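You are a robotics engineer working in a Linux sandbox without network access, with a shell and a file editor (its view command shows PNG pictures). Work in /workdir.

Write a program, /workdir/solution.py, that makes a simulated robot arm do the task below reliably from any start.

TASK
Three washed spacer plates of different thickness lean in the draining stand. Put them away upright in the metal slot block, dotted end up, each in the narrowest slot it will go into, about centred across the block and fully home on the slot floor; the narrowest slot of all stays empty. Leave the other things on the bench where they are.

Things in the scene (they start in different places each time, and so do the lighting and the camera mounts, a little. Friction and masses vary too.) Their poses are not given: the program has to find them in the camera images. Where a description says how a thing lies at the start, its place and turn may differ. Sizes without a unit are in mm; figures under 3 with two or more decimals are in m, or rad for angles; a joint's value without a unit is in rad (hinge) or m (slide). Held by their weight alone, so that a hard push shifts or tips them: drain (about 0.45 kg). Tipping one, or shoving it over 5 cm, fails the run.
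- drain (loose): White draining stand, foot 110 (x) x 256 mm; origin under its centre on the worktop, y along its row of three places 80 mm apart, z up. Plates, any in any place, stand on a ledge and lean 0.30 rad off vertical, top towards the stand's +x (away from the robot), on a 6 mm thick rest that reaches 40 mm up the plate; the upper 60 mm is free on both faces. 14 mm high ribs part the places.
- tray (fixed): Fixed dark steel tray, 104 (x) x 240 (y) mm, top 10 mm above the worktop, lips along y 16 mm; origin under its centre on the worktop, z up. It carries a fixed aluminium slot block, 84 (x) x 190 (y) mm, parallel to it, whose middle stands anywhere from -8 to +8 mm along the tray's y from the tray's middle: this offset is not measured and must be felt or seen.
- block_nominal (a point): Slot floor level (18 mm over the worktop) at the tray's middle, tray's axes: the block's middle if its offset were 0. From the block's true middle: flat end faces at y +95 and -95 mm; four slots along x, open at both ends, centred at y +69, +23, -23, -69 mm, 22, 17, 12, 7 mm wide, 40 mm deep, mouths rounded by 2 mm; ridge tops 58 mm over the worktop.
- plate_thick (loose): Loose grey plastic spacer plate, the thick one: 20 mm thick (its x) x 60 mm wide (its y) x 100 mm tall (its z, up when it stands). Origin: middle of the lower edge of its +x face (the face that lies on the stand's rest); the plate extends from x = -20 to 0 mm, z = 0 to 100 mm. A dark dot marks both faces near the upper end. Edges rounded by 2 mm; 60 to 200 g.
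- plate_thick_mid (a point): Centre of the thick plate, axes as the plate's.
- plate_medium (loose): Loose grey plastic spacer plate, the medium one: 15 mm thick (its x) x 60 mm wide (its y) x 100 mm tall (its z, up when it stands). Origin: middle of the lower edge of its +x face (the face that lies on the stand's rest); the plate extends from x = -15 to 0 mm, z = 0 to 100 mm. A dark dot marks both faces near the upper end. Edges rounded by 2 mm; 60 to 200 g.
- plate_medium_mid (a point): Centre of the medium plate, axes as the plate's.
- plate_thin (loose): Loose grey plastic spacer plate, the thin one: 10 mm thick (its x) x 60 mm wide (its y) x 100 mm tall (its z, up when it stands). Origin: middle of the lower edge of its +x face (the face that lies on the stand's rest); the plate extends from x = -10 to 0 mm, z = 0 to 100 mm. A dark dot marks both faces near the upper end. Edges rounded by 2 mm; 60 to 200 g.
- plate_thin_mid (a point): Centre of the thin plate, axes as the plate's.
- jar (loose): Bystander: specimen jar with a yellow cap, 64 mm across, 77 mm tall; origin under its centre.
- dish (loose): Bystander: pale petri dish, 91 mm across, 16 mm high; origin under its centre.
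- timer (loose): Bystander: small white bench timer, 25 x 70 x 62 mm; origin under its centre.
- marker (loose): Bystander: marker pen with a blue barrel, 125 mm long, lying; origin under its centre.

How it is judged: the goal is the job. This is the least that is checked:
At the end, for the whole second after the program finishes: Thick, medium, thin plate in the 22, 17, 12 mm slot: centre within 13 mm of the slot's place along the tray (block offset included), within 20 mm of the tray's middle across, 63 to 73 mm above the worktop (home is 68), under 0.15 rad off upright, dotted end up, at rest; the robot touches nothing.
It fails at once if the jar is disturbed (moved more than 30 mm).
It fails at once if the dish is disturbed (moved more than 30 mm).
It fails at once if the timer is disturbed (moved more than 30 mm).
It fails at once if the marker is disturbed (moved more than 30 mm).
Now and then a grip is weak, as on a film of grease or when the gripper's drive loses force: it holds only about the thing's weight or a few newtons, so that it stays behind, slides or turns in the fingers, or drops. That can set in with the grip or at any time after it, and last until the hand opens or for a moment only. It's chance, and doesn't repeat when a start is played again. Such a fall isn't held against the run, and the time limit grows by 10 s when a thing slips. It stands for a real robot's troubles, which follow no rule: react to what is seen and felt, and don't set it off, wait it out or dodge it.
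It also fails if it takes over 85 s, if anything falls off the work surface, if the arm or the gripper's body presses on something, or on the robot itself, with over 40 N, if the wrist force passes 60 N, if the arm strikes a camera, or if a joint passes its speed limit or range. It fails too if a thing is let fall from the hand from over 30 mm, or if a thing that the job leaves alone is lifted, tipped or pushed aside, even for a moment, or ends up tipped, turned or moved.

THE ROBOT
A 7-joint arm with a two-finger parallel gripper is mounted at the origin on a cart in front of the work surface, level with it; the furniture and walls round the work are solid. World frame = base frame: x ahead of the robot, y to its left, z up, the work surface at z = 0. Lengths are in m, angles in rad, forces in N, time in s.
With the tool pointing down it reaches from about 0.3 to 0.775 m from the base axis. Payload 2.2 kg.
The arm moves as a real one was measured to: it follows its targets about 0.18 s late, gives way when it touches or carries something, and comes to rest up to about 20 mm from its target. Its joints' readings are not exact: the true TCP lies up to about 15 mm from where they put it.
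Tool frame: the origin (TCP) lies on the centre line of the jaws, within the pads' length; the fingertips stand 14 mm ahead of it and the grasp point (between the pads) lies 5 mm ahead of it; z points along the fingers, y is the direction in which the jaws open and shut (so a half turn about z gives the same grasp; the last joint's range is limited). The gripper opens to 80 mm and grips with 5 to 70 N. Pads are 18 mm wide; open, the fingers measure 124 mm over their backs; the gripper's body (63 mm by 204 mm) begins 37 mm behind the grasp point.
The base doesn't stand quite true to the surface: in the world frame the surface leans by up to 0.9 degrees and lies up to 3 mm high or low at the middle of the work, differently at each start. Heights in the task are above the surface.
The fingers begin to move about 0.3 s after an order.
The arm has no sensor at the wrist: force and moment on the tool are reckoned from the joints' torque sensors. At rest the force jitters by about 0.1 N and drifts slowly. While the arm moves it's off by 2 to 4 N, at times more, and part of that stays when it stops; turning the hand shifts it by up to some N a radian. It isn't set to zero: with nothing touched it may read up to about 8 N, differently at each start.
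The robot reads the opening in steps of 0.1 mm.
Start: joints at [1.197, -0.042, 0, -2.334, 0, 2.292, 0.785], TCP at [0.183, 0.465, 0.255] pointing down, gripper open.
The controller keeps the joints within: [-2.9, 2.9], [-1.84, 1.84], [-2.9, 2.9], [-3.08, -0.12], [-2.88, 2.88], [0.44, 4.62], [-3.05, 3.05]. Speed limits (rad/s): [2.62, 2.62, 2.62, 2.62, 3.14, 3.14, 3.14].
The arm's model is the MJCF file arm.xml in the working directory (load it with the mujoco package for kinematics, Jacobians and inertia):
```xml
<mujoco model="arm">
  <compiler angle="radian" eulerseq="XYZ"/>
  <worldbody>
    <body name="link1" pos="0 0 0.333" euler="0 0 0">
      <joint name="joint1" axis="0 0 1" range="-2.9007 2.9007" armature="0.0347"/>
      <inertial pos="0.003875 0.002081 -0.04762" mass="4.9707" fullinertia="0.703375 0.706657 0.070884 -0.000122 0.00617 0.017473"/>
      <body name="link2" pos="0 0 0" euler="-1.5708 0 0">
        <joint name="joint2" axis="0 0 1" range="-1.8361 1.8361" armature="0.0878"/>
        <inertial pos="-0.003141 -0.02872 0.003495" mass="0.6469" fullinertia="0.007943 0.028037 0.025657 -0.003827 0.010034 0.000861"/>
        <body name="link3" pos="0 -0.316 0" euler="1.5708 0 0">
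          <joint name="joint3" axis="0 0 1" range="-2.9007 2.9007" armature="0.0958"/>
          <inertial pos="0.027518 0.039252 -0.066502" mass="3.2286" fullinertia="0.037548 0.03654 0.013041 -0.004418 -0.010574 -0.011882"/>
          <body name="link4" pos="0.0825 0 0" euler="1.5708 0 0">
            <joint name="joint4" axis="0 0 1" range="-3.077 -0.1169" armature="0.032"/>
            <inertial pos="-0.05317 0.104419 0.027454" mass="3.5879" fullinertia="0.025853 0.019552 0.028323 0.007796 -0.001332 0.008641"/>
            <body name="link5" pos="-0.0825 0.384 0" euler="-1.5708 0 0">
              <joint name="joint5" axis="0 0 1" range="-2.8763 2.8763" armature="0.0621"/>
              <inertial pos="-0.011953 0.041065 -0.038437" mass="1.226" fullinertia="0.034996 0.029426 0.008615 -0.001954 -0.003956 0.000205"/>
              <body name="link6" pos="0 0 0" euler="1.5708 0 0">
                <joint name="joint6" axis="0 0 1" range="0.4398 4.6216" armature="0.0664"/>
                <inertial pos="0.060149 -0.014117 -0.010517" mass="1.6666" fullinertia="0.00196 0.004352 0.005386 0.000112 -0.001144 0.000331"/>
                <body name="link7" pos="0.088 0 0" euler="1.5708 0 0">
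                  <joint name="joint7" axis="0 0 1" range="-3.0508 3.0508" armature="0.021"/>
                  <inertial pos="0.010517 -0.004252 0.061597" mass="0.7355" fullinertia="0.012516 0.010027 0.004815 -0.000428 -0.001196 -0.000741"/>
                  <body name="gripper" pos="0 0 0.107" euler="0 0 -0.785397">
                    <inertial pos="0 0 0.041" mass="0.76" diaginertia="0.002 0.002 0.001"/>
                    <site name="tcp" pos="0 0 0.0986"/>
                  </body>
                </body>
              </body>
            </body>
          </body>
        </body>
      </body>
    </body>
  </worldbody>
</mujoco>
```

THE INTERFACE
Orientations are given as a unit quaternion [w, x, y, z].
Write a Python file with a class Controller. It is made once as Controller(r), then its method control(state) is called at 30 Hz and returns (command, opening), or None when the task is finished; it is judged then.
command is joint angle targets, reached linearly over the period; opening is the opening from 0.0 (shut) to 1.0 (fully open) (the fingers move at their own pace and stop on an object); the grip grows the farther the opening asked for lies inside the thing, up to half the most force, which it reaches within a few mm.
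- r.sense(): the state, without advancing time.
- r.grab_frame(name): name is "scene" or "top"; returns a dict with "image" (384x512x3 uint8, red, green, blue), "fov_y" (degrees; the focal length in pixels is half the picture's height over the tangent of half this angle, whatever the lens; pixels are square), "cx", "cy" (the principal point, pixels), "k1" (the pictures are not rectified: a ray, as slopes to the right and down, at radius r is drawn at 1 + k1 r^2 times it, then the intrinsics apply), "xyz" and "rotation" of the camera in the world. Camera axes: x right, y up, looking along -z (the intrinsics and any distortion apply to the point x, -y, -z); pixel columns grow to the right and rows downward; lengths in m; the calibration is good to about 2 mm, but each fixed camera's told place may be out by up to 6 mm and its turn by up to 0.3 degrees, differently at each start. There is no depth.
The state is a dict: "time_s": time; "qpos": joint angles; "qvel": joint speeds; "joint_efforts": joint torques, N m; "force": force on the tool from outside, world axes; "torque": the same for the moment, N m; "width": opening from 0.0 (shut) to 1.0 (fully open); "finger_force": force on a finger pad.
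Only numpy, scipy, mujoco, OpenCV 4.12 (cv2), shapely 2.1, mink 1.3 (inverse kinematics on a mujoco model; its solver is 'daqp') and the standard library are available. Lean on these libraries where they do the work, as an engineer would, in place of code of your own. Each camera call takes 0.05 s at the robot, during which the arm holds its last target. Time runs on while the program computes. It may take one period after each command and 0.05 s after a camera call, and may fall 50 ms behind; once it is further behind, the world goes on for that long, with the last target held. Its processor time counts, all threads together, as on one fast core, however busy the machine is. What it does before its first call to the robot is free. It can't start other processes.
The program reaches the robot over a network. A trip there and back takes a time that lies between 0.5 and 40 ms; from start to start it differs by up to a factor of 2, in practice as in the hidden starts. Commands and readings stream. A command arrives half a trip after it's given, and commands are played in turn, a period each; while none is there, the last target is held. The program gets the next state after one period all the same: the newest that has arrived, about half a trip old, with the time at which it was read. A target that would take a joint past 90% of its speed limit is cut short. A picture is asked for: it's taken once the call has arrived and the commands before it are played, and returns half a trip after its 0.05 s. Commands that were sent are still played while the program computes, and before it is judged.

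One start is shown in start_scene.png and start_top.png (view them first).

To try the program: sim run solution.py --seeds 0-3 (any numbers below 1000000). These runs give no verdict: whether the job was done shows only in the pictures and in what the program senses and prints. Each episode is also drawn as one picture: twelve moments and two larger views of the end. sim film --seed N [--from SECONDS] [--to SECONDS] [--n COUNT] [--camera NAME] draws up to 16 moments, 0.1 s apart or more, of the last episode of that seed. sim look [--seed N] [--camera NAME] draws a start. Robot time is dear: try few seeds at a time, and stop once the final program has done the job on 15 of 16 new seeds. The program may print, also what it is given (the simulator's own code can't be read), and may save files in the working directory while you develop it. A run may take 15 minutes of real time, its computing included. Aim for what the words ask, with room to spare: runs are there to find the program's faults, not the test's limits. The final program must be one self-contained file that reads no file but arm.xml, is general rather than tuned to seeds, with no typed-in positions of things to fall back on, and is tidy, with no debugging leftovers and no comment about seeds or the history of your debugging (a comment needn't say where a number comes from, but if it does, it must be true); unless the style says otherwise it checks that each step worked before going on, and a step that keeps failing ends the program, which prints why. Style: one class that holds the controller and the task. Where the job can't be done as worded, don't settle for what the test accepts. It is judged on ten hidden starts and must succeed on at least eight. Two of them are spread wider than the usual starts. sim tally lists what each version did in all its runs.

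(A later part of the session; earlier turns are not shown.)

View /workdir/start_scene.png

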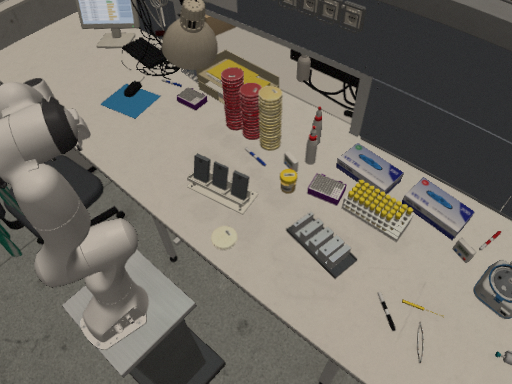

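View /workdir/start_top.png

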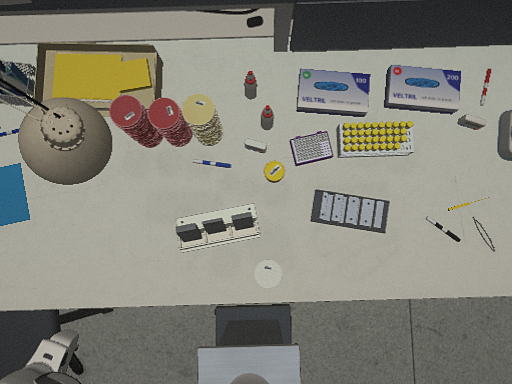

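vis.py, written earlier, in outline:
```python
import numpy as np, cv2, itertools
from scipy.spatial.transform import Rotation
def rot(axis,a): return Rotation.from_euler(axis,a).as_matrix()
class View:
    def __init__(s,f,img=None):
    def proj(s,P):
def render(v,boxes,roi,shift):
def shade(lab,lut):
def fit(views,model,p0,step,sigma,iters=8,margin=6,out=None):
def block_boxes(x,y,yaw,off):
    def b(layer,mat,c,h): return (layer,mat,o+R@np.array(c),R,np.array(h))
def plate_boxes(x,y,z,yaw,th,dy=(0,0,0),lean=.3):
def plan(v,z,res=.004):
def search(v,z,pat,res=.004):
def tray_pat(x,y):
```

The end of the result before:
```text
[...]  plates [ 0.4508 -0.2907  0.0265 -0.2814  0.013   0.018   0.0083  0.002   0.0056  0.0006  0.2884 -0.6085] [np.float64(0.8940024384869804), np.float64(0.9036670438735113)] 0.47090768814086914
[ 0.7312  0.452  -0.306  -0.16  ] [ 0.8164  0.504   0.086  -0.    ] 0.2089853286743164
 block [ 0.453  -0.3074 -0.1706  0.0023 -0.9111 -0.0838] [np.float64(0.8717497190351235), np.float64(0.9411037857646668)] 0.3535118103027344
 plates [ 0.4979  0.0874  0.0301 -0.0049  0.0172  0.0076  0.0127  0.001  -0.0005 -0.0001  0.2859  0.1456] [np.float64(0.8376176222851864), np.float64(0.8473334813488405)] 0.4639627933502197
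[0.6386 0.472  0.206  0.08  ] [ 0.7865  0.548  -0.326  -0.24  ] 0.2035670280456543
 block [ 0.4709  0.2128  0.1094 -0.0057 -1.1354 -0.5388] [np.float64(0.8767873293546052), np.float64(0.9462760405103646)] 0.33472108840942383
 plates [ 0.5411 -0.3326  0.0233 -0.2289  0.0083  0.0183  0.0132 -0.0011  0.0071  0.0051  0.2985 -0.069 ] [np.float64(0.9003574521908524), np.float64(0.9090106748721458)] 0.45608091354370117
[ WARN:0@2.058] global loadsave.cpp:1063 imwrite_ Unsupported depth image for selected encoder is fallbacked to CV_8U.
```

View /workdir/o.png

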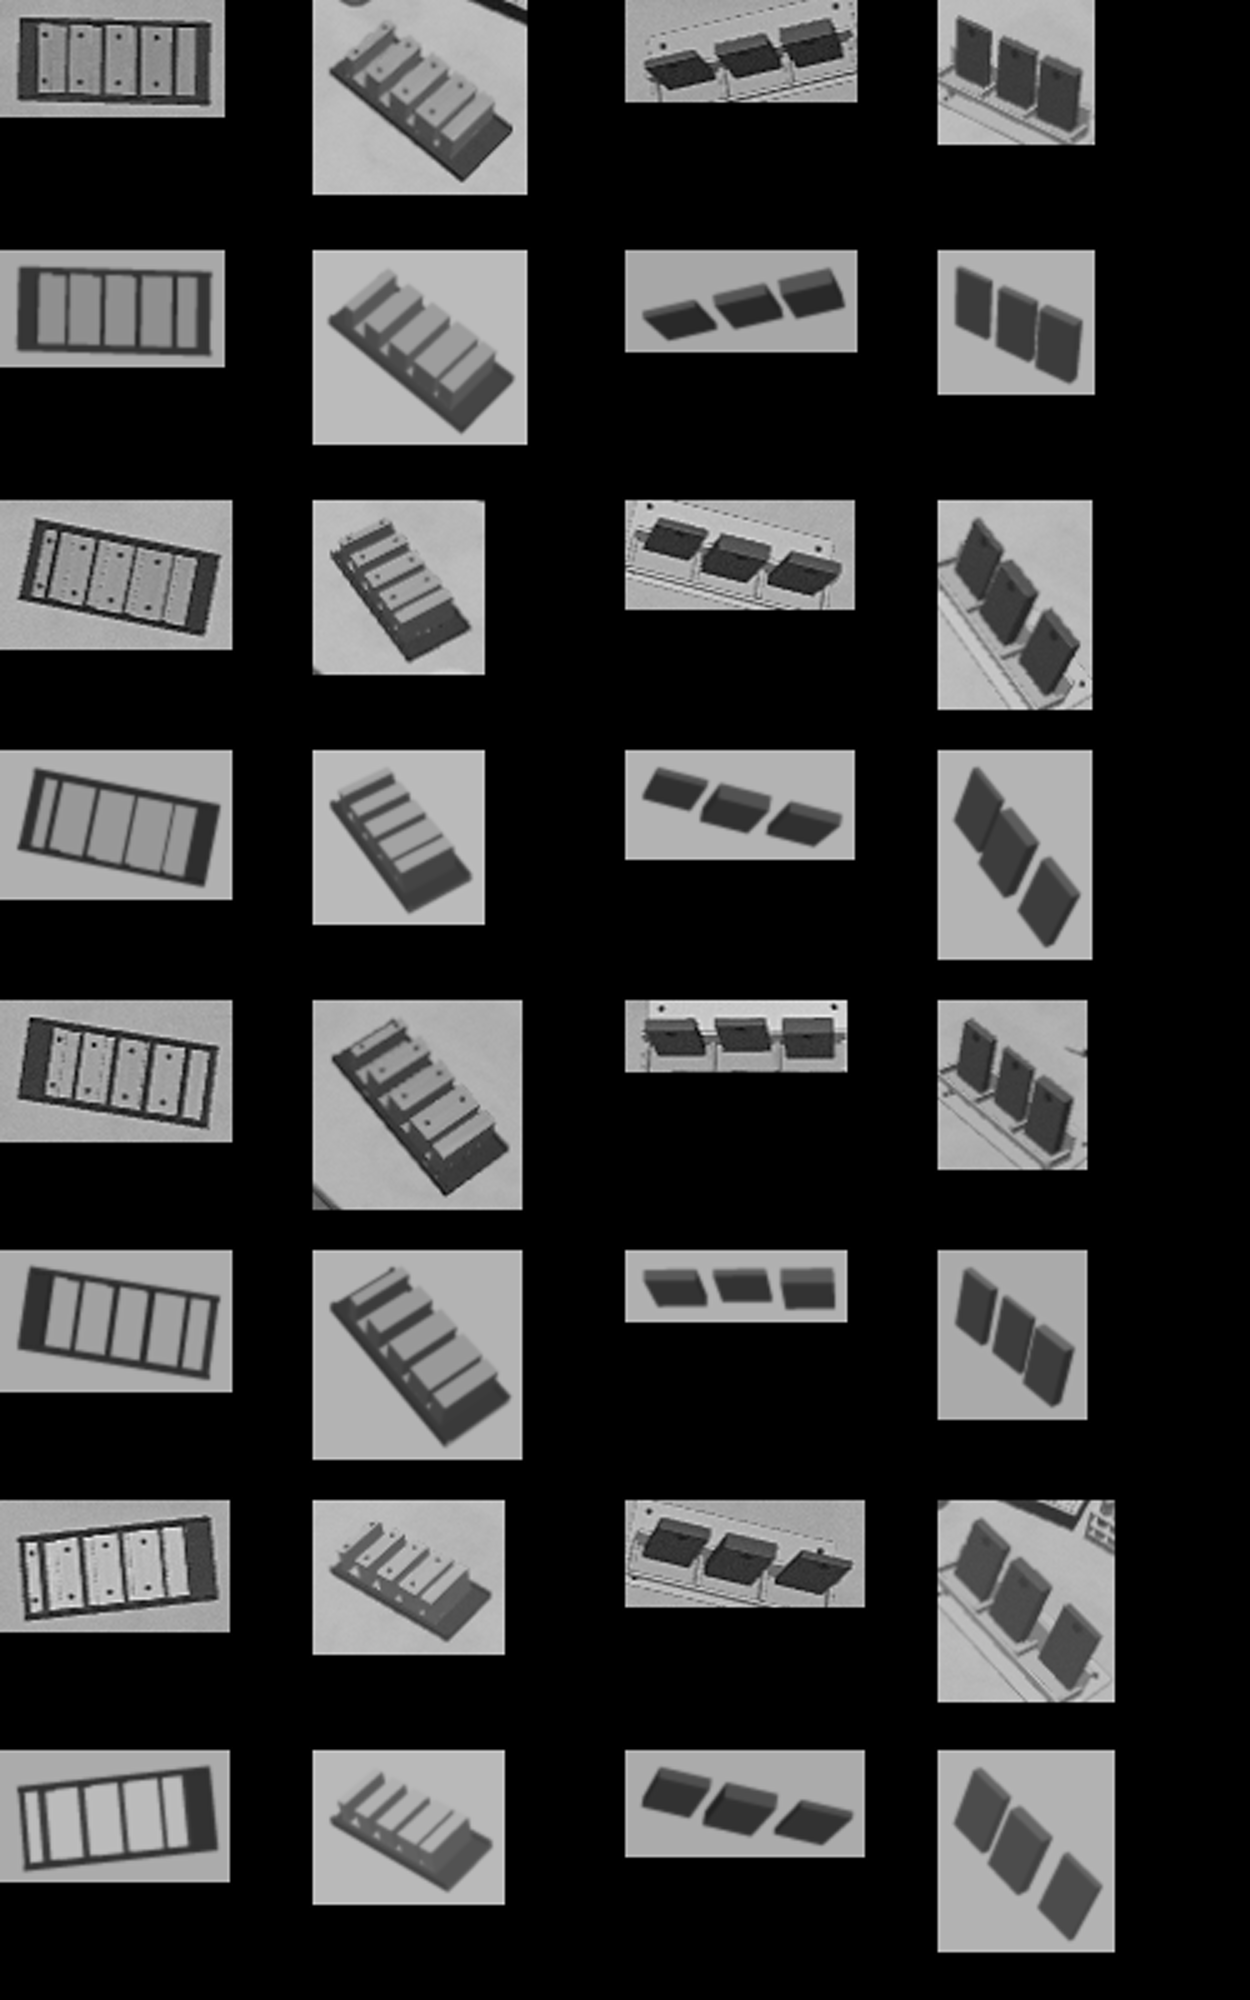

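```bash
cd /workdir; (sed '/^if __name__/,$d' vis.py; cat <<'E'
import mujoco, mink, pickle, time
class Controller:
    def __init__(s,r):
        s.r=r;s.m=mujoco.MjModel.from_xml_path('arm.xml');s.d=mujoco.MjData(s.m)
        s.cfg=mink.Configuration(s.m);s.task=mink.FrameTask('tcp','site',1.,.3);s.post=mink.PostureTask(s.m,[0,0,.02,0,0,0,0]);s.post.set_target(np.zeros(7))
        s.gen=s.run();s.log=[];s.pics=[];s.open=1.;s.tag=''
    def fk(s,q):
        s.d.qpos[:]=q;mujoco.mj_kinematics(s.m,s.d);return s.d.site_xpos[0].copy(),s.d.site_xmat[0].reshape(3,3).copy()
    def ik(s,p,R):
        s.task.set_target(mink.SE3.from_rotation_and_translation(mink.SO3.from_matrix(R),p))
        for _ in range(3): s.cfg.integrate_inplace(mink.solve_ik(s.cfg,[s.task,s.post],1.,'daqp',1e-6),1.)
        return s.cfg.q.copy()
    def control(s,st):
        s.st=st
        try: next(s.gen)
        except StopIteration:
            pickle.dump((s.log,s.pics,s.info),open(f'data/x_{int(s.info[0][0]*1e4)}.pkl','wb'));return None
        q=s.ik(s.p,s.R);s.log.append((st,q,s.p.copy(),s.R.copy(),s.tag));return q,s.open
    def move(s,p,R,T):
        p0,R0=s.p,s.R;w=Rotation.from_matrix(R@R0.T).as_rotvec();n=int(T*30)
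        for i in range(1,n+1):
            u=i/n;u=u**3*(10-15*u+6*u*u);s.p=p0+u*(p-p0);s.R=Rotation.from_rotvec(w*u).as_matrix()@R0;yield
    def wait(s,T):
        for _ in range(int(T*30)): yield
    def snap(s): s.pics.append((s.st,[s.r.grab_frame(n) for n in('top','scene')]))
    def run(s):
        s.cfg.update(s.st['qpos']);s.p,s.R=s.fk(s.st['qpos']);print(s.R)
        s.snap();V=[View(f) for f in s.pics[0][1]]
        a=search(V[0],.02,tray_pat);b=search(V[0],.09,plates_pat)
        p,c=fit(V,lambda p,i:(block_boxes(*p[:4]),p[4:6]*i),[*a[1:],0,0,0],[.002,.002,.02,.002,.7,.7],[.05,.05,.5,.01,5,5],12)
        q,c=fit(V,lambda q,i:(plate_boxes(*q[:4],q[4:7],q[7:10]),p[4:6]*i),[b[1]-.008,b[2],.03,b[3],.015,.015,.015,0,0,0],[.002,.002,.002,.02,.002,.002,.002,.002,.002,.002],[.05,.05,.05,.5,.01,.01,.01,.005,.005,.005],12)
        s.info=(p,q);yield;print(s.st['time_s'])
        _,_,c,Rp,h=plate_boxes(*q[:4],q[4:7],q[7:10])[1]
        G=np.array([[0,1,0],[1,0,0],[0,0,-1.]])
        R=Rp@G
        yield from s.move(c+Rp[:,2]*.11,R,2.5);yield from s.wait(1);s.snap()
        s.open=0;yield from s.wait(1.5);s.snap()
        R2=rot('z',p[2])@np.diag([1,-1,-1.]);Rb=rot('z',p[2])
        yield from s.move(np.array([p[0],p[1],.22]),R2,2.);yield from s.wait(.7);s.snap()
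        c=np.array([p[0],p[1],.11])
        yield from s.move(c,R2,1.);yield from s.wait(.7);s.snap()
        s.tag='ramp'
        for d in (Rb[:,1]*.02,-Rb[:,1]*.02,0*c): yield from s.move(c+d,R2,1.5)
        s.tag='press'
        f0=s.st['force'].copy()
        while s.st['force'][2]-f0[2]<18 and s.p[2]>.02:
            s.p=s.p-[0,0,.0007];yield
        yield from s.wait(.5);s.snap()
        yield from s.move(c,R2,1.);yield from s.wait(.5)
E
) > ex1.py; sim run ex1.py --seeds 0-1; cat > an1.py <<'E'
import pickle,glob,numpy as np,cv2,mujoco
from vis import *
np.set_printoptions(precision=1,suppress=True,linewidth=170)
m=mujoco.MjModel.from_xml_path('arm.xml');d=mujoco.MjData(m)
def fk(q):
    d.qpos[:]=q;mujoco.mj_kinematics(m,d);return d.site_xpos[0].copy(),d.site_xmat[0].reshape(3,3).copy()
rows=[]
for n,fn in enumerate(sorted(glob.glob('data/x_*'))):
    log,pics,info=pickle.load(open(fn,'rb'))
    for st,q,p,R,tag in log[::6 if n==0 else 15]:
        pm,Rm=fk(st['qpos']);print(f"{st['time_s']:5.2f}",tag,p*1e3,(pm-p)*1e3,Rotation.from_matrix(Rm@R.T).as_rotvec()*1e3,(st['qpos']-q)*1e3,st['force'],round(st['width']*80,1))
    for k in (0,1):
        row=[]
        for st,fr in pics[1:5]:
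            v=View(fr[k]);pm,Rm=fk(st['qpos']);u=v.proj(pm)
            im=cv2.resize(cv2.getRectSubPix(v.rgb,(101,101),tuple(u)),None,fx=4,fy=4,interpolation=cv2.INTER_CUBIC);cv2.circle(im,(202,202),2,(255,0,0),-1);row.append(im)
        rows.append(np.hstack(row))
cv2.imwrite('o.png',np.vstack(rows)[...,::-1])
E
python an1.py
```

View /workdir/o.png

```text
seed 0: ran (21.06 s, 0.52 s of it while the program computed)
  peaks (forces smoothed over 0.04 s; joint_speed as a share of its limit): {'wrist_N': 23.28, 'joint_speed': 0.66}
  printed:
    [[ 3.65158284e-01  9.30943693e-01 -1.80788575e-03]
     [ 9.30932321e-01 -3.65162759e-01 -4.60150829e-03]
     [-4.94391767e-03 -2.74041088e-06 -9.99987779e-01]]
    0.675
seed 1: ran (21.2 s, 0.49 s of it while the program computed)
  peaks (forces smoothed over 0.04 s; joint_speed as a share of its limit): {'wrist_N': 21.11, 'joint_speed': 0.37}
  printed:
    [[ 3.65144369e-01  9.30949157e-01 -1.80456345e-03]
     [ 9.30937868e-01 -3.65148828e-01 -4.58458662e-03]
     [-4.92695128e-03 -5.90046610e-06 -9.99987862e-01]]
    0.65
seed 0 drawn, picture: /workdir/pics/film_6_0.png
seed 1 drawn, picture: /workdir/pics/film_6_1.png
2 run
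 0.00  [182.4 465.  252.4] [0. 0. 0.] [0. 0. 0.] [-0.1 -0.   0.1 -0.   0.   0.  -0. ] [ 1.5  1.5 -2.5] 80.0
 0.84  [184.2 461.4 252. ] [-1.8  3.5 -0.2] [-1.3 -0.9 -0.6] [ 6.3  7.9  0.1  9.3 -1.8 -2.2  8.2] [ 1.5  1.5 -2.3] 80.0
 1.04  [195.  439.6 250. ] [-12.8  23.9  -0.2] [-8.1 -7.  -5.3] [ 45.7  50.4  -0.4  60.3 -12.5 -14.4  59.1] [ 1.4  1.9 -1.8] 80.0
 1.24  [219.5 390.5 245.5] [-28.3  60.3  -2.5] [-28.4 -18.3 -17.9] [118.8 129.4  -0.6 144.7 -36.5 -30.6 161.7] [ 0.8  2.9 -3. ] 80.0
 1.44  [258.2 312.7 238.4] [-38.7  96.7  -2.2] [-45.2 -28.9 -22.3] [212.6 183.8  -1.7 193.6 -57.9 -22.7 274.8] [ 0.8  3.5 -3.2] 80.0
 1.64  [308.6 211.3 229. ] [-45.8 122.8   2.2] [-50.5 -30.1 -27. ] [322.7 149.1  -5.  153.7 -50.8   3.5 382.1] [ 2.   2.9 -2.5] 80.0
 1.84  [366.3  95.3 218.4] [-50.7 134.3   6.3] [-39.6 -41.5 -31.4] [389.   -1.1  -9.2   8.9 -17.2  37.2 424.9] [ 0.6  2.5 -3. ] 80.0
 2.04  [425.6 -23.7 207.4] [-60.7 132.3  10.1] [-26.2 -62.3 -37.2] [ 347.6 -192.3  -10.3 -190.6   27.3   74.3  355.6] [ 1.4  2.4 -3.6] 80.0
 2.24  [ 480.3 -133.8  197.3] [-73.2 125.9  16.9] [-13.3 -82.1 -44.5] [ 246.5 -322.7  -10.3 -364.    62.1  129.7  237.4] [-0.6  1.5 -2.1] 80.0
 2.44  [ 525.4 -224.3  189. ] [-67.7 111.4  20. ] [-17.7 -79.6 -40.5] [ 158.  -336.3  -10.3 -431.4   55.4  174.2  156.1] [ 0.3  2.1 -2.1] 80.0
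 2.64  [ 557.1 -288.1  183.1] [-52.   84.1  13.3] [-14.9 -58.8 -34.9] [  92.6 -281.2  -10.3 -410.2   42.   184.6  101.1] [ 1.6  1.2 -2.1] 80.0
 2.84  [ 574.4 -322.9  179.9] [-34.5  50.8   3.4] [ -6.9 -35.8 -30. ] [  46.6 -194.5  -10.3 -315.8   31.   152.9   60.1] [ 0.4  0.5 -2.4] 80.0
 3.04  [ 579.9 -333.9  178.9] [-17.9  22.2  -3.8] [ -0.  -18.8 -25.6] [  19.1  -96.5  -10.3 -174.8   23.5   92.9   30.7] [ 1.2  2.  -2.3] 80.0
 3.24  [ 580.1 -334.3  178.9] [-6.6  8.2 -7.1] [  2.3 -10.9 -22.8] [  9.7 -31.5 -10.3 -73.3  19.9  49.   18.1] [ 0.9  1.2 -2.2] 80.0
 3.44  [ 580.1 -334.3  178.9] [-2.9  6.  -6.9] [  2.   -9.9 -22.2] [  9.6 -16.1 -10.3 -46.2  19.3  36.7  17.2] [ 0.1  1.6 -2.1] 80.0
 3.64  [ 580.1 -334.3  178.9] [-2.3  5.6 -5.6] [  1.5 -10.5 -22.2] [  9.7 -15.7 -10.3 -42.2  19.2  33.7  17.1] [-0.2  1.8 -2.1] 80.0
 3.84  [ 580.1 -334.3  178.9] [-2.2  5.6 -5.5] [  1.5 -10.5 -22.3] [  9.6 -15.7 -10.3 -41.9  19.2  33.5  17.2] [-0.3  1.9 -2.2] 80.0
 4.04  [ 580.1 -334.3  178.9] [-2.2  5.6 -5.5] [  1.5 -10.5 -22.3] [  9.6 -15.8 -10.3 -41.9  19.2  33.4  17.2] [-0.2  2.2 -2.1] 80.0
 4.38  [ 580.1 -334.3  178.9] [-2.2  5.6 -5.5] [  1.5 -10.5 -22.2] [  9.7 -15.7 -10.3 -41.9  19.2  33.4  17.1] [-0.1  2.  -2.2] 80.0
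 4.58  [ 580.1 -334.3  178.9] [-2.2  5.6 -5.5] [  1.5 -10.5 -22.2] [  9.6 -15.8 -10.3 -41.9  19.2  33.4  17.1] [-0.2  2.  -2.2] 80.0
 4.78  [ 580.1 -334.3  178.9] [-2.2  5.6 -5.5] [  1.5 -10.5 -22.3] [  9.6 -15.8 -10.3 -41.9  19.2  33.4  17.2] [-0.3  1.9 -2.2] 69.3
 4.97  [ 580.1 -334.3  178.9] [-2.2  5.6 -5.5] [  1.5 -10.5 -22.3] [  9.6 -15.7 -10.3 -41.9  19.2  33.4  17.1] [-0.2  1.9 -2.4] 49.5
 5.17  [ 580.1 -334.3  178.9] [-2.2  5.6 -5.5] [  1.5 -10.5 -22.3] [  9.6 -15.7 -10.3 -41.9  19.2  33.4  17.1] [-0.3  1.9 -2.2] 29.6
 5.38  [ 580.1 -334.3  178.9] [-2.2  5.6 -5.5] [  1.5 -10.4 -22.2] [  9.7 -15.7 -10.3 -41.9  19.2  33.4  17.1] [-0.3  2.1 -2.2] 9.7
 5.58  [ 580.1 -334.3  178.9] [-2.2  5.6 -5.5] [  1.5 -10.4 -22.3] [  9.6 -15.7 -10.3 -41.9  19.2  33.4  17.2] [-0.2  2.  -2.4] 0.4
 5.78  [ 580.1 -334.3  178.9] [-2.2  5.6 -5.5] [  1.5 -10.5 -22.3] [  9.6 -15.8 -10.3 -41.9  19.2  33.4  17.1] [-0.2  2.  -2. ] 0.4
 6.11  [ 579.2 -329.7  179.2] [-1.3  0.9 -5.9] [  3.5  -8.7 -11.8] [  5.2  -2.7 -10.3 -20.6  15.9  23.6   2.5] [-0.3  1.8 -2. ] 0.4
 6.31  [ 573.8 -302.7  181.3] [  4.5 -25.4  -7.9] [15.7  1.3 49.7] [-21.4  67.7  -9.2  93.7  -2.8 -29.6 -81.6] [-0.5  1.7 -2.3] 0.4
 6.51  [ 562.3 -245.1  185.6] [ 16.2 -68.6 -14.2] [ 34.4  30.4 148.6] [ -70.2  181.6   -5.1  266.5  -40.2 -118.7 -212.1] [-0.4  0.1 -1.9] 0.4
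 6.71  [ 545.4 -160.7  191.9] [  32.8 -102.4  -19.7] [ 48.5  46.2 226. ] [-124.6  253.    -0.9  357.9  -61.  -165.8 -322.6] [ 2.1  1.2 -2.8] 0.4
 6.91  [525.5 -60.8 199.4] [  45.3 -116.8  -19.1] [ 55.6  55.7 276.5] [-176.9  255.9    2.1  345.5  -57.4 -174.8 -414.3] [ 2.3  0.9 -1.5] 0.4
 7.11  [505.6  39.1 206.9] [  46.4 -110.2  -16.6] [ 50.9  60.9 288.9] [-207.   199.1    4.3  251.4  -26.1 -145.9 -469.8] [ 3.5  1.2 -2.4] 0.4
 7.31  [488.7 123.6 213.3] [ 36.1 -87.5 -14.2] [ 35.7  57.1 259.3] [-189.2  113.8    5.9  127.9   12.9  -89.8 -449.2] [ 5.5 -0.8 -3.6] 0.4
 7.51  [477.2 181.1 217.6] [ 20.2 -54.9 -11.4] [ 33.5  45.2 188.4] [-129.4   45.9    6.4   37.    48.7  -37.2 -345.8] [ 6.2  0.5 -2.9] 0.4
 7.71  [471.9 208.1 219.6] [  7.2 -23.   -8.8] [ 21.7  33.6 107.1] [ -60.    20.3    6.4    6.7   42.6  -12.7 -191.3] [ 6.6 -0.8 -3.6] 0.4
 7.91  [470.9 212.8 220. ] [-1.4 -0.6 -8.3] [ 9.8 24.5 42.9] [-10.6  18.1   6.4   3.4  25.8  -4.2 -65.7] [ 7.4 -2.  -2.8] 0.4
 8.11  [470.9 212.8 220. ] [-2.8  3.2 -8.2] [ 7.2 22.5 19.3] [ -1.5  18.1   5.9   3.4  21.8  -2.9 -30.7] [ 7.7 -3.2 -3. ] 0.4
 8.31  [470.9 212.8 220. ] [-2.4  2.2 -8.2] [ 7.1 22.3 15.2] [ -1.5  18.2   3.8   3.4  21.8  -2.9 -28.7] [ 7.2 -3.4 -2.6] 0.4
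 8.51  [470.9 212.8 220. ] [-2.3  2.1 -8.2] [ 7.1 22.3 14.6] [ -1.5  18.1   3.7   3.4  21.8  -2.9 -28.2] [ 7.3 -3.3 -2.8] 0.4
 8.84  [470.9 212.8 219.1] [-2.3  2.1 -7.3] [ 7.1 22.3 14.5] [ -1.5  16.5   3.7   4.1  21.8  -5.3 -28.1] [ 7.3 -3.4 -2.6] 0.4
 9.04  [470.9 212.8 202.1] [-2.2  2.2  9.8] [ 7.4 21.6 14.4] [ -1.6 -14.6   3.6  15.6  21.8 -47.  -28. ] [ 7.1 -3.5 -2.7] 0.4
 9.24  [470.9 212.8 165. ] [-2.   2.2 41.3] [10.3 14.  13.8] [  -1.5  -81.3    3.7   23.2   21.8 -113.2  -27.7] [ 6.8 -3.4 -1. ] 0.4
 9.44  [470.9 212.8 127.9] [-2.9  1.3 47.3] [11.2  9.1 12.6] [  -1.5 -107.8    3.7    4.9   21.8 -116.6  -27.8] [ 6.1 -3.2 -2.2] 0.4
 9.64  [470.9 212.8 110.9] [-3.6  0.6 22.1] [ 8.1 12.7 11.3] [ -1.5 -56.6   3.7  -5.5  21.8 -59.5 -27.7] [ 7.3 -4.4 -3.2] 0.4
 9.84  [470.9 212.8 110. ] [-5.  -0.3 -3.3] [ 4.9 18.  10.6] [ -1.5   1.4   3.7  -5.6  21.8  -7.5 -27.8] [ 7.2 -4.4 -3.1] 0.4
10.04  [470.9 212.8 110. ] [-5.2 -0.4 -6.5] [ 4.5 18.4 10.6] [ -1.5   8.8   3.7  -5.4  21.8  -0.8 -27.8] [ 6.9 -4.4 -1.7] 0.4
10.24  [470.9 212.8 110. ] [-5.1 -0.4 -6.4] [ 4.7 18.1 10.6] [ -1.5   8.8   3.7  -5.4  21.8  -0.4 -27.8] [ 7.  -4.5 -1.7] 0.4
10.44  [470.9 212.8 110. ] [-5.1 -0.4 -6.4] [ 4.7 18.1 10.6] [ -1.5   8.8   3.7  -5.4  21.8  -0.4 -27.7] [ 6.9 -4.3 -1.7] 0.4
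10.78 ramp [470.9 213.2 110. ] [-5.1 -0.8 -6.4] [ 4.7 18.1 10.5] [ -2.3   8.6   3.7  -5.9  21.9  -0.2 -28.4] [ 7.  -4.3 -1.9] 0.4
10.97 ramp [470.7 215.3 110. ] [-4.9 -2.8 -6.4] [ 4.7 18.1 10.5] [ -6.    7.2   3.7  -8.1  21.8   0.7 -32.2] [ 7.  -4.6 -1.8] 0.4
11.18 ramp [470.2 219.1 110. ] [-4.5 -6.4 -6.4] [ 4.7 18.  11. ] [-12.4   4.6   3.7 -12.4  21.8   2.4 -39.1] [ 6.7 -4.7 -2.1] 0.4
11.38 ramp [469.7 224.  110. ] [-4.6 -8.  -5.9] [ 5.2 16.7 11.4] [-15.2   1.3   3.7 -16.5  21.8   4.6 -42.3] [ 6.3 -4.8 -2.6] 0.4
11.57 ramp [469.2 228.5 110. ] [-5.1 -7.5 -5. ] [ 6.2 14.4 11.7] [-13.8  -1.9   3.7 -19.2  21.8   6.8 -41.1] [ 6.7 -4.1 -2.8] 0.4
11.78 ramp [468.9 231.6 110. ] [-5.6 -5.9 -4.2] [ 7.1 12.1 12. ] [-10.4  -4.1   3.7 -20.3  21.8   8.2 -38. ] [ 7.  -4.  -2.7] 0.4
11.97 ramp [468.7 232.7 110. ] [-5.9 -3.8 -3.5] [ 7.9 10.5 12.1] [ -6.5  -5.    3.7 -19.8  21.8   8.7 -34.1] [ 7.5 -4.1 -3.2] 0.4
12.18 ramp [468.7 232.6 110. ] [-6.1 -2.6 -3.2] [ 8.2  9.8 12. ] [ -4.1  -4.9   3.7 -18.9  21.8   8.7 -31.8] [ 7.5 -4.1 -3.2] 0.4
12.38 ramp [469.  230.4 110. ] [-6.3 -0.3 -3.2] [ 8.2  9.7 12. ] [ -0.1  -3.3   3.7 -16.2  21.8   7.7 -27.7] [ 7.4 -3.8 -3.4] 0.4
12.57 ramp [469.6 224.4 110. ] [-6.9  5.6 -3.2] [ 8.2  9.7 11.8] [ 10.9   1.    3.4  -9.   21.8   4.8 -16.7] [ 7.4 -3.8 -3. ] 0.4
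12.78 ramp [470.6 215.3 110. ] [-6.7 12.1 -3.2] [7.  9.1 6.9] [26.9  7.2 -1.1  1.3 21.8  0.7 -0.1] [ 7.5 -3.  -3.3] 0.4
12.97 ramp [471.7 205.6 110. ] [-4.6 15.5 -3.2] [ 5.9  8.5 -5.3] [33.3 13.5 -3.  11.8 20.4 -3.5 18. ] [ 7.8 -3.9 -2.8] 0.4
13.18 ramp [472.6 197.8 110. ] [-1.9 14.4 -3.5] [  3.8   8.4 -18.4] [29.7 18.3 -3.1 18.9 16.2 -6.6 31. ] [ 7.5 -3.5 -2.6] 0.4
13.38 ramp [473.  193.7 110. ] [-0.7 10.4 -4.7] [  2.3  11.4 -22. ] [21.9 20.7 -3.1 19.4 15.8 -8.2 27.1] [ 6.8 -4.1 -2.9] 0.4
13.57 ramp [473.1 193.  110. ] [-0.1  6.5 -5.5] [  1.4  13.6 -22.6] [14.6 21.2 -3.1 17.7 15.8 -8.5 20.4] [ 6.2 -3.9 -2.9] 0.4
13.78 ramp [473.1 193.3 110. ] [-0.   5.3 -5.7] [  1.2  14.1 -22.5] [12.3 20.9 -3.1 16.8 15.7 -8.3 18. ] [ 6.2 -3.8 -2.9] 0.4
13.97 ramp [472.8 195.4 110. ] [ 0.2  3.3 -5.7] [  1.2  14.1 -22.4] [ 8.4 19.7 -3.1 14.8 15.7 -7.6 14.2] [ 6.1 -3.8 -2.7] 0.4
14.18 ramp [472.4 199.3 110. ] [ 0.6 -0.6 -5.7] [  1.   14.  -22.1] [ 1.1 17.4 -3.1 10.9 15.3 -6.   6.8] [ 6.2 -3.7 -2.9] 0.4
14.38 ramp [471.9 204.1 110. ] [ 0.9 -4.9 -5.7] [  0.9  14.  -20.7] [-6.8 14.4 -3.1  6.  15.  -4.1 -2.3] [ 6.3 -4.1 -2.7] 0.4
14.57 ramp [471.4 208.7 110. ] [-0.1 -5.8 -5.7] [  0.8  14.  -12.9] [ -7.5  11.6  -3.1   1.2  15.   -2.2 -10.7] [ 6.4 -4.5 -2.8] 0.4
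14.78 ramp [471.  211.7 110. ] [-1.6 -4.7 -5.7] [ 0.7 14.  -4. ] [ -4.2   9.6  -3.1  -2.   15.   -0.9 -16.3] [ 6.7 -4.  -3.5] 0.4
14.97 ramp [470.9 212.8 110. ] [-2.7 -3.1 -5.7] [ 0.7 14.   1.6] [ -0.7   8.9  -3.1  -3.2  15.   -0.4 -18.4] [ 6.8 -4.1 -3.4] 0.4
15.18 press [470.9 212.8 107.9] [-3.1 -2.2 -3.6] [ 0.7 14.   3.6] [  1.2   3.8  -3.1  -3.6  15.   -5.2 -18.5] [ 6.5 -4.2 -3. ] 0.4
15.38 press [470.9 212.8 103.7] [-3.1 -2.2  0.6] [ 0.7 14.   3.6] [  1.3  -6.5  -3.1  -4.3  15.  -14.7 -18.5] [ 6.6 -4.3 -3.2] 0.4
15.57 press [470.9 212.8  99.5] [-3.  -2.2  4.1] [ 0.9 13.4  3.7] [  1.3 -15.1  -3.1  -5.2  15.  -21.8 -18.5] [ 6.6 -4.6 -2.7] 0.4
15.78 press [470.9 212.8  95.3] [-3.2 -2.3  4.5] [ 0.9 13.1  3.6] [  1.3 -16.5  -3.1  -6.3  15.  -22.  -18.5] [ 7.1 -3.7 -3.4] 0.4
15.97 press [470.9 212.8  91.1] [-3.5 -2.5  3.9] [ 0.6 13.4  3.5] [  1.3 -15.8  -3.1  -7.4  15.  -20.4 -18.5] [ 6.7 -2.9 -3.1] 0.4
16.18 press [470.9 212.8  86.9] [-3.8 -2.7  3.8] [ 0.4 13.3  3.5] [  1.3 -16.3  -3.1  -8.7  15.  -19.7 -18.5] [ 6.7 -3.1 -3.1] 0.4
16.38 press [470.9 212.8  82.7] [-4.1 -2.8  4. ] [ 0.3 13.2  3.4] [  1.3 -17.4  -3.1 -10.2  15.  -19.2 -18.5] [ 6.1 -3.4 -2.8] 0.4
16.57 press [470.9 212.8  78.5] [-4.4 -3.   4. ] [ 0.2 13.1  3.3] [  1.3 -18.4  -3.1 -11.8  15.  -18.5 -18.5] [ 6.9 -3.1 -3.1] 0.4
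16.77 press [470.9 212.8  74.3] [-4.3 -2.9  7.5] [ 0.6 12.   3.4] [  1.3 -27.2  -3.1 -13.5  15.  -24.5 -18.5] [ 4.5 -3.9  1.9] 0.4
16.98 press [470.9 212.8  70.1] [-4.3 -3.  11.7] [ 0.6 12.   3.4] [  1.3 -37.9  -3.1 -15.3  15.  -33.3 -18.5] [ 3.6 -4.3  4.1] 0.4
17.18 press [470.9 212.8  65.9] [-4.3 -2.9 15.8] [ 0.6 11.9  3.4] [  1.3 -48.7  -3.1 -17.4  15.  -42.  -18.5] [ 2.3 -4.8  7.2] 0.4
17.38 press [470.9 212.8  61.7] [-4.3 -2.9 20. ] [ 0.6 12.   3.4] [  1.3 -59.5  -3.1 -19.6  15.  -50.7 -18.5] [ 0.9 -5.6 10.2] 0.4
17.57 press [470.9 212.8  57.5] [-4.3 -3.  24.1] [ 0.8 11.5  3.3] [  1.3 -70.5  -3.1 -22.3  15.  -58.4 -18.5] [-1.1 -6.4 14.4] 0.4
17.77 press [470.9 212.8  57.5] [-4.3 -3.  24. ] [ 1.  11.1  3.4] [  1.4 -70.5  -3.1 -22.7  15.  -57.5 -18.5] [-2.2 -6.8 17.8] 0.4
17.98 press [470.9 212.8  57.5] [-4.3 -3.  24. ] [ 1.  11.   3.4] [  1.4 -70.5  -3.1 -22.7  15.  -57.5 -18.5] [-2.5 -6.8 17.8] 0.4
18.31 press [470.9 212.8  57.9] [-4.3 -3.  23.6] [ 1.  11.   3.4] [  1.3 -69.3  -3.1 -22.4  15.  -56.6 -18.5] [-2.5 -7.1 17.9] 0.4
18.51 press [470.9 212.8  66.1] [-4.3 -3.  15.5] [ 1.  11.1  3.4] [  1.4 -48.1  -3.1 -18.1  15.  -39.7 -18.5] [-2.5 -6.8 17.8] 0.4
18.71 press [470.9 212.8  83.7] [-4.3 -2.9 -2.1] [ 1.1 10.8  3.4] [  1.3  -3.   -3.1 -10.6  15.   -1.9 -18.5] [-0.3 -5.9 10.9] 0.4
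18.91 press [470.9 212.8 101.4] [ -4.1  -2.9 -19.5] [ 1.3 10.3  3.4] [  1.4  40.6  -3.1  -5.5  15.   37.2 -18.5] [ 6.  -3.6 -2.5] 0.4
19.11 press [470.9 212.8 109.6] [ -1.6  -1.7 -22.4] [5.2 1.7 3.4] [  1.4  50.9  -3.1  -2.6  15.   54.  -18.5] [ 7.3 -3.3 -3.5] 0.4
19.31 press [470.9 212.8 110. ] [  0.2  -0.8 -12. ] [ 7.7 -3.1  3.6] [  1.4  27.9  -3.1  -2.5  15.   36.4 -18.5] [ 6.7 -2.9 -3.5] 0.4
19.51 press [470.9 212.8 110. ] [ 0.7 -0.5 -8.3] [ 8.6 -4.7  3.6] [  1.4  19.5  -3.1  -2.5  15.   29.8 -18.5] [ 6.8 -3.3 -3.8] 0.4
19.71 press [470.9 212.8 110. ] [ 0.6 -0.6 -8.3] [ 8.4 -4.4  3.6] [  1.4  19.5  -3.1  -2.5  15.   29.4 -18.5] [ 6.7 -3.  -3.5] 0.4
 0.00  [182.4 465.  252.4] [0. 0. 0.] [0. 0. 0.] [-0.1 -0.   0.1 -0.   0.   0.  -0. ] [-0.1 -2.4 -0.7] 80.0
 1.12  [201.3 448.7 248.3] [-18.   14.7   1.2] [ -7.4 -15.4 -34.3] [ 49.7  16.5  -0.4  23.3 -21.7  -6.8  98.2] [-0.6 -1.7 -0.3] 80.0
 1.62  [285.8 375.6 230.4] [-44.9  43.9   4.2] [-26.7 -48.3 -90.8] [143.7  17.   -2.6  29.5 -56.    7.  271.5] [ 0.8  0.1 -0.9] 80.0
 2.12  [404.7 272.7 205.1] [-55.8  41.6   8.8] [ -11.9  -73.7 -110.1] [ 151.6  -99.5   -5.9 -114.2  -11.8   88.8  261.7] [ 1.6 -1.7 -2. ] 80.0
 2.62  [489.3 199.6 187.1] [-39.5  24.2   4.3] [  5.8 -43.1 -81.9] [  73.2 -100.9   -6.4 -139.8   35.3   88.9  123.5] [ 3.2  0.4 -2.4] 80.0
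 3.12  [508.1 183.3 183.1] [-9.2  3.5 -5. ] [  8.4 -12.1 -31. ] [ 14.  -19.8  -6.4 -46.5  19.8  42.   24.7] [ 2.7  0.8 -2.1] 80.0
 3.62  [508.1 183.3 183.1] [-5.8  3.1 -5.2] [  8.1  -9.1 -23.7] [ 11.5  -9.8  -6.4 -31.6  17.4  33.8  16.7] [ 2.4  1.4 -2.2] 80.0
 4.12  [508.1 183.3 183.1] [-5.8  3.1 -5.2] [  8.1  -9.  -23.6] [ 11.5  -9.8  -6.4 -31.6  17.3  33.8  16.6] [ 2.3  1.4 -2.2] 80.0
 4.75  [508.1 183.3 183.1] [-5.8  3.1 -5.2] [  8.1  -9.  -23.6] [ 11.5  -9.8  -6.4 -31.6  17.4  33.7  16.6] [ 2.3  1.5 -2.3] 69.3
 5.25  [508.1 183.3 183.1] [-5.8  3.1 -5.2] [  8.1  -9.  -23.6] [ 11.5  -9.8  -6.4 -31.6  17.4  33.7  16.6] [ 2.1  1.2 -2.4] 19.7
 5.75  [508.1 183.3 183.1] [-5.8  3.1 -5.2] [  8.1  -9.  -23.6] [ 11.5  -9.9  -6.4 -31.6  17.4  33.7  16.6] [ 2.3  1.4 -2.3] 0.4
 6.38  [510.5 140.6 186.9] [-5.7 39.2 -9. ] [ 30.2  16.9 148.6] [ 76.4  37.1  -6.4  29.9  14.3  -4.4 -91.8] [ 1.3  2.  -2.4] 0.4
 6.88  [519.3 -22.9 201.5] [  4.7  87.3 -17.3] [ 61.9  70.7 394. ] [ 170.6   88.8   -9.5   86.8   18.7  -77.1 -248.6] [ 2.  -0.6 -2.4] 0.4
 7.38  [ 528.2 -186.3  216.2] [ -0.7  60.3 -12.9] [ 53.1  47.6 310.1] [ 110.5    2.7  -12.1  -20.4   31.9  -42.8 -233.3] [-3.2 -4.6 -0.5] 0.4
 7.88  [ 530.5 -229.   220. ] [-9.   9.3 -2.6] [20.3  6.9 50.1] [ 17.2 -21.4 -12.1 -34.5  24.3  -1.8 -61.3] [-5.1 -3.  -0.4] 0.4
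 8.38  [ 530.5 -229.   220. ] [-7.3  5.3 -3.2] [18.2  4.  14.1] [ 12.  -13.6 -12.1 -26.3  23.7   1.6 -30. ] [-5.  -2.4  0.2] 0.4
 9.02  [ 530.5 -229.   202.1] [-7.1  5.2 14.4] [17.9  3.5 13.7] [ 12.  -41.3 -12.1 -14.4  23.7 -37.5 -29.7] [-5.2 -2.5  0.3] 0.4
 9.52  [ 530.5 -229.   116.4] [-2.3  2.2 36. ] [12.9  1.7 11.7] [ 12.  -77.  -12.1  -3.8  23.7 -80.1 -29.5] [-5.5 -1.9 -0.3] 0.4
10.02  [ 530.5 -229.   110. ] [-4.1  2.2 -6.8] [13.2  9.7 10.8] [ 12.    8.1 -12.1  -5.6  23.7  -0.6 -29.5] [-6.9 -1.9 -0.7] 0.4
10.65 ramp [ 530.5 -229.   110. ] [-4.   2.1 -6.7] [13.   9.2 10.8] [ 11.9   8.2 -12.1  -5.5  23.7  -0.2 -29.6] [-6.7 -2.1 -0.3] 0.4
11.15 ramp [ 530.8 -222.7  110. ] [-3.8 -3.1 -6.7] [13.8  8.9 11.6] [  1.7  13.1 -10.2   2.9  23.7  -3.7 -38.8] [-6.5 -2.3 -0.9] 0.4
11.65 ramp [ 531.3 -211.5  110. ] [-0.5 -5.1 -6.7] [15.1  8.6 11.2] [ -3.6  21.4  -6.3  17.3  23.7  -9.7 -40.3] [-5.8 -2.8 -0.9] 0.4
12.15 ramp [ 531.4 -209.2  110. ] [ 1.8 -1.3 -6.8] [15.1  8.8 11.4] [  4.   23.   -6.3  20.1  23.7 -10.9 -32.8] [-5.9 -3.3 -1.2] 0.4
12.65 ramp [ 530.8 -221.7  110. ] [ 2.3 11.1 -6.8] [15.1  8.8 11. ] [ 24.4  13.8  -6.3   4.   23.7  -4.2 -12. ] [-5.8 -2.9 -0.8] 0.4
13.15 ramp [ 529.8 -244.1  110. ] [-3.2 15.8 -6.2] [ 11.2   8.3 -16.1] [ 28.1  -4.2  -6.3 -25.5  17.3   9.2  24.1] [-6.  -2.6 -0.6] 0.4
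13.65 ramp [ 529.6 -249.   110. ] [-4.3  7.6 -3.1] [  7.3   0.7 -22.7] [ 14.3  -8.3  -6.3 -24.1  16.1  12.2  17.9] [-5.3 -1.8 -0.3] 0.4
14.15 ramp [ 529.9 -242.7  110. ] [-4.6  1.2 -3. ] [  7.1   0.5 -22.5] [  4.1  -3.   -6.3 -14.7  15.9   8.3   7.8] [-5.4 -1.6 -0.4] 0.4
14.65 ramp [ 530.4 -231.5  110. ] [-2.1 -3.5 -3. ] [  7.4   0.5 -10.2] [ -2.5   6.2  -5.3   1.1  15.8   1.6 -10.2] [-5.8 -1.8 -0.6] 0.4
15.15 press [ 530.5 -229.   107.9] [ 0.2 -0.5 -0.9] [7.4 0.5 0.2] [  4.    3.7  -5.4   4.1  15.8  -3.9 -14.1] [-6.1 -2.  -0.7] 0.4
15.65 press [ 530.5 -229.    97.4] [-1.7  0.4  4.2] [10.4  7.6  0.2] [  4.   -9.8  -5.4   1.2  15.8 -22.2 -14.1] [-6.1 -2.3 -1. ] 0.4
16.15 press [ 530.5 -229.    86.9] [-2.5  0.6  3.7] [10.4  8.5  0.1] [  4.  -10.6  -5.4  -1.7  15.8 -20.9 -14.1] [-6.7 -2.4 -0.7] 0.4
16.65 press [ 530.5 -229.    76.4] [-3.3  0.9  3.8] [10.   8.6 -0. ] [  4.  -12.8  -5.4  -5.4  15.8 -19.3 -14.2] [-6.9 -1.9 -0.2] 0.4
17.15 press [ 530.5 -229.    65.9] [-3.2  0.8 12.9] [ 9.5  7.5 -0.1] [  4.1 -33.8  -5.4 -10.1  15.8 -34.4 -14.1] [-9.9 -0.8  7.3] 0.4
17.65 press [ 530.5 -229.    55.4] [-3.3  0.9 23.2] [ 9.1  6.7 -0.1] [  4.1 -58.   -5.4 -16.4  15.8 -51.3 -14.1] [-13.3   0.7  15.5] 0.4
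18.15 press [ 530.5 -229.    54. ] [-3.3  0.9 24.6] [ 8.8  6.1 -0. ] [  4.1 -61.3  -5.4 -17.7  15.8 -52.8 -14.1] [-14.7   1.5  19.2] 0.4
18.78 press [ 530.5 -229.    75.1] [-3.3  0.8  3.6] [ 8.8  6.  -0.1] [  4.1 -12.9  -5.4  -7.3  15.8 -14.6 -14.1] [-13.9   1.   15.6] 0.4
19.28 press [ 530.5 -229.   109.9] [ -0.1  -0.5 -21.5] [ 3.7 -6.2  0. ] [  4.1  45.9  -5.3   2.2  15.8  47.9 -14.1] [-5.9 -2.4 -1. ] 0.4
19.78 press [ 530.5 -229.   110. ] [ 1.8 -1.2 -7.6] [  2.  -11.1   0.2] [  4.1  18.4  -5.3   2.2  15.8  25.5 -14.1] [-5.9 -2.9 -1. ] 0.4
```

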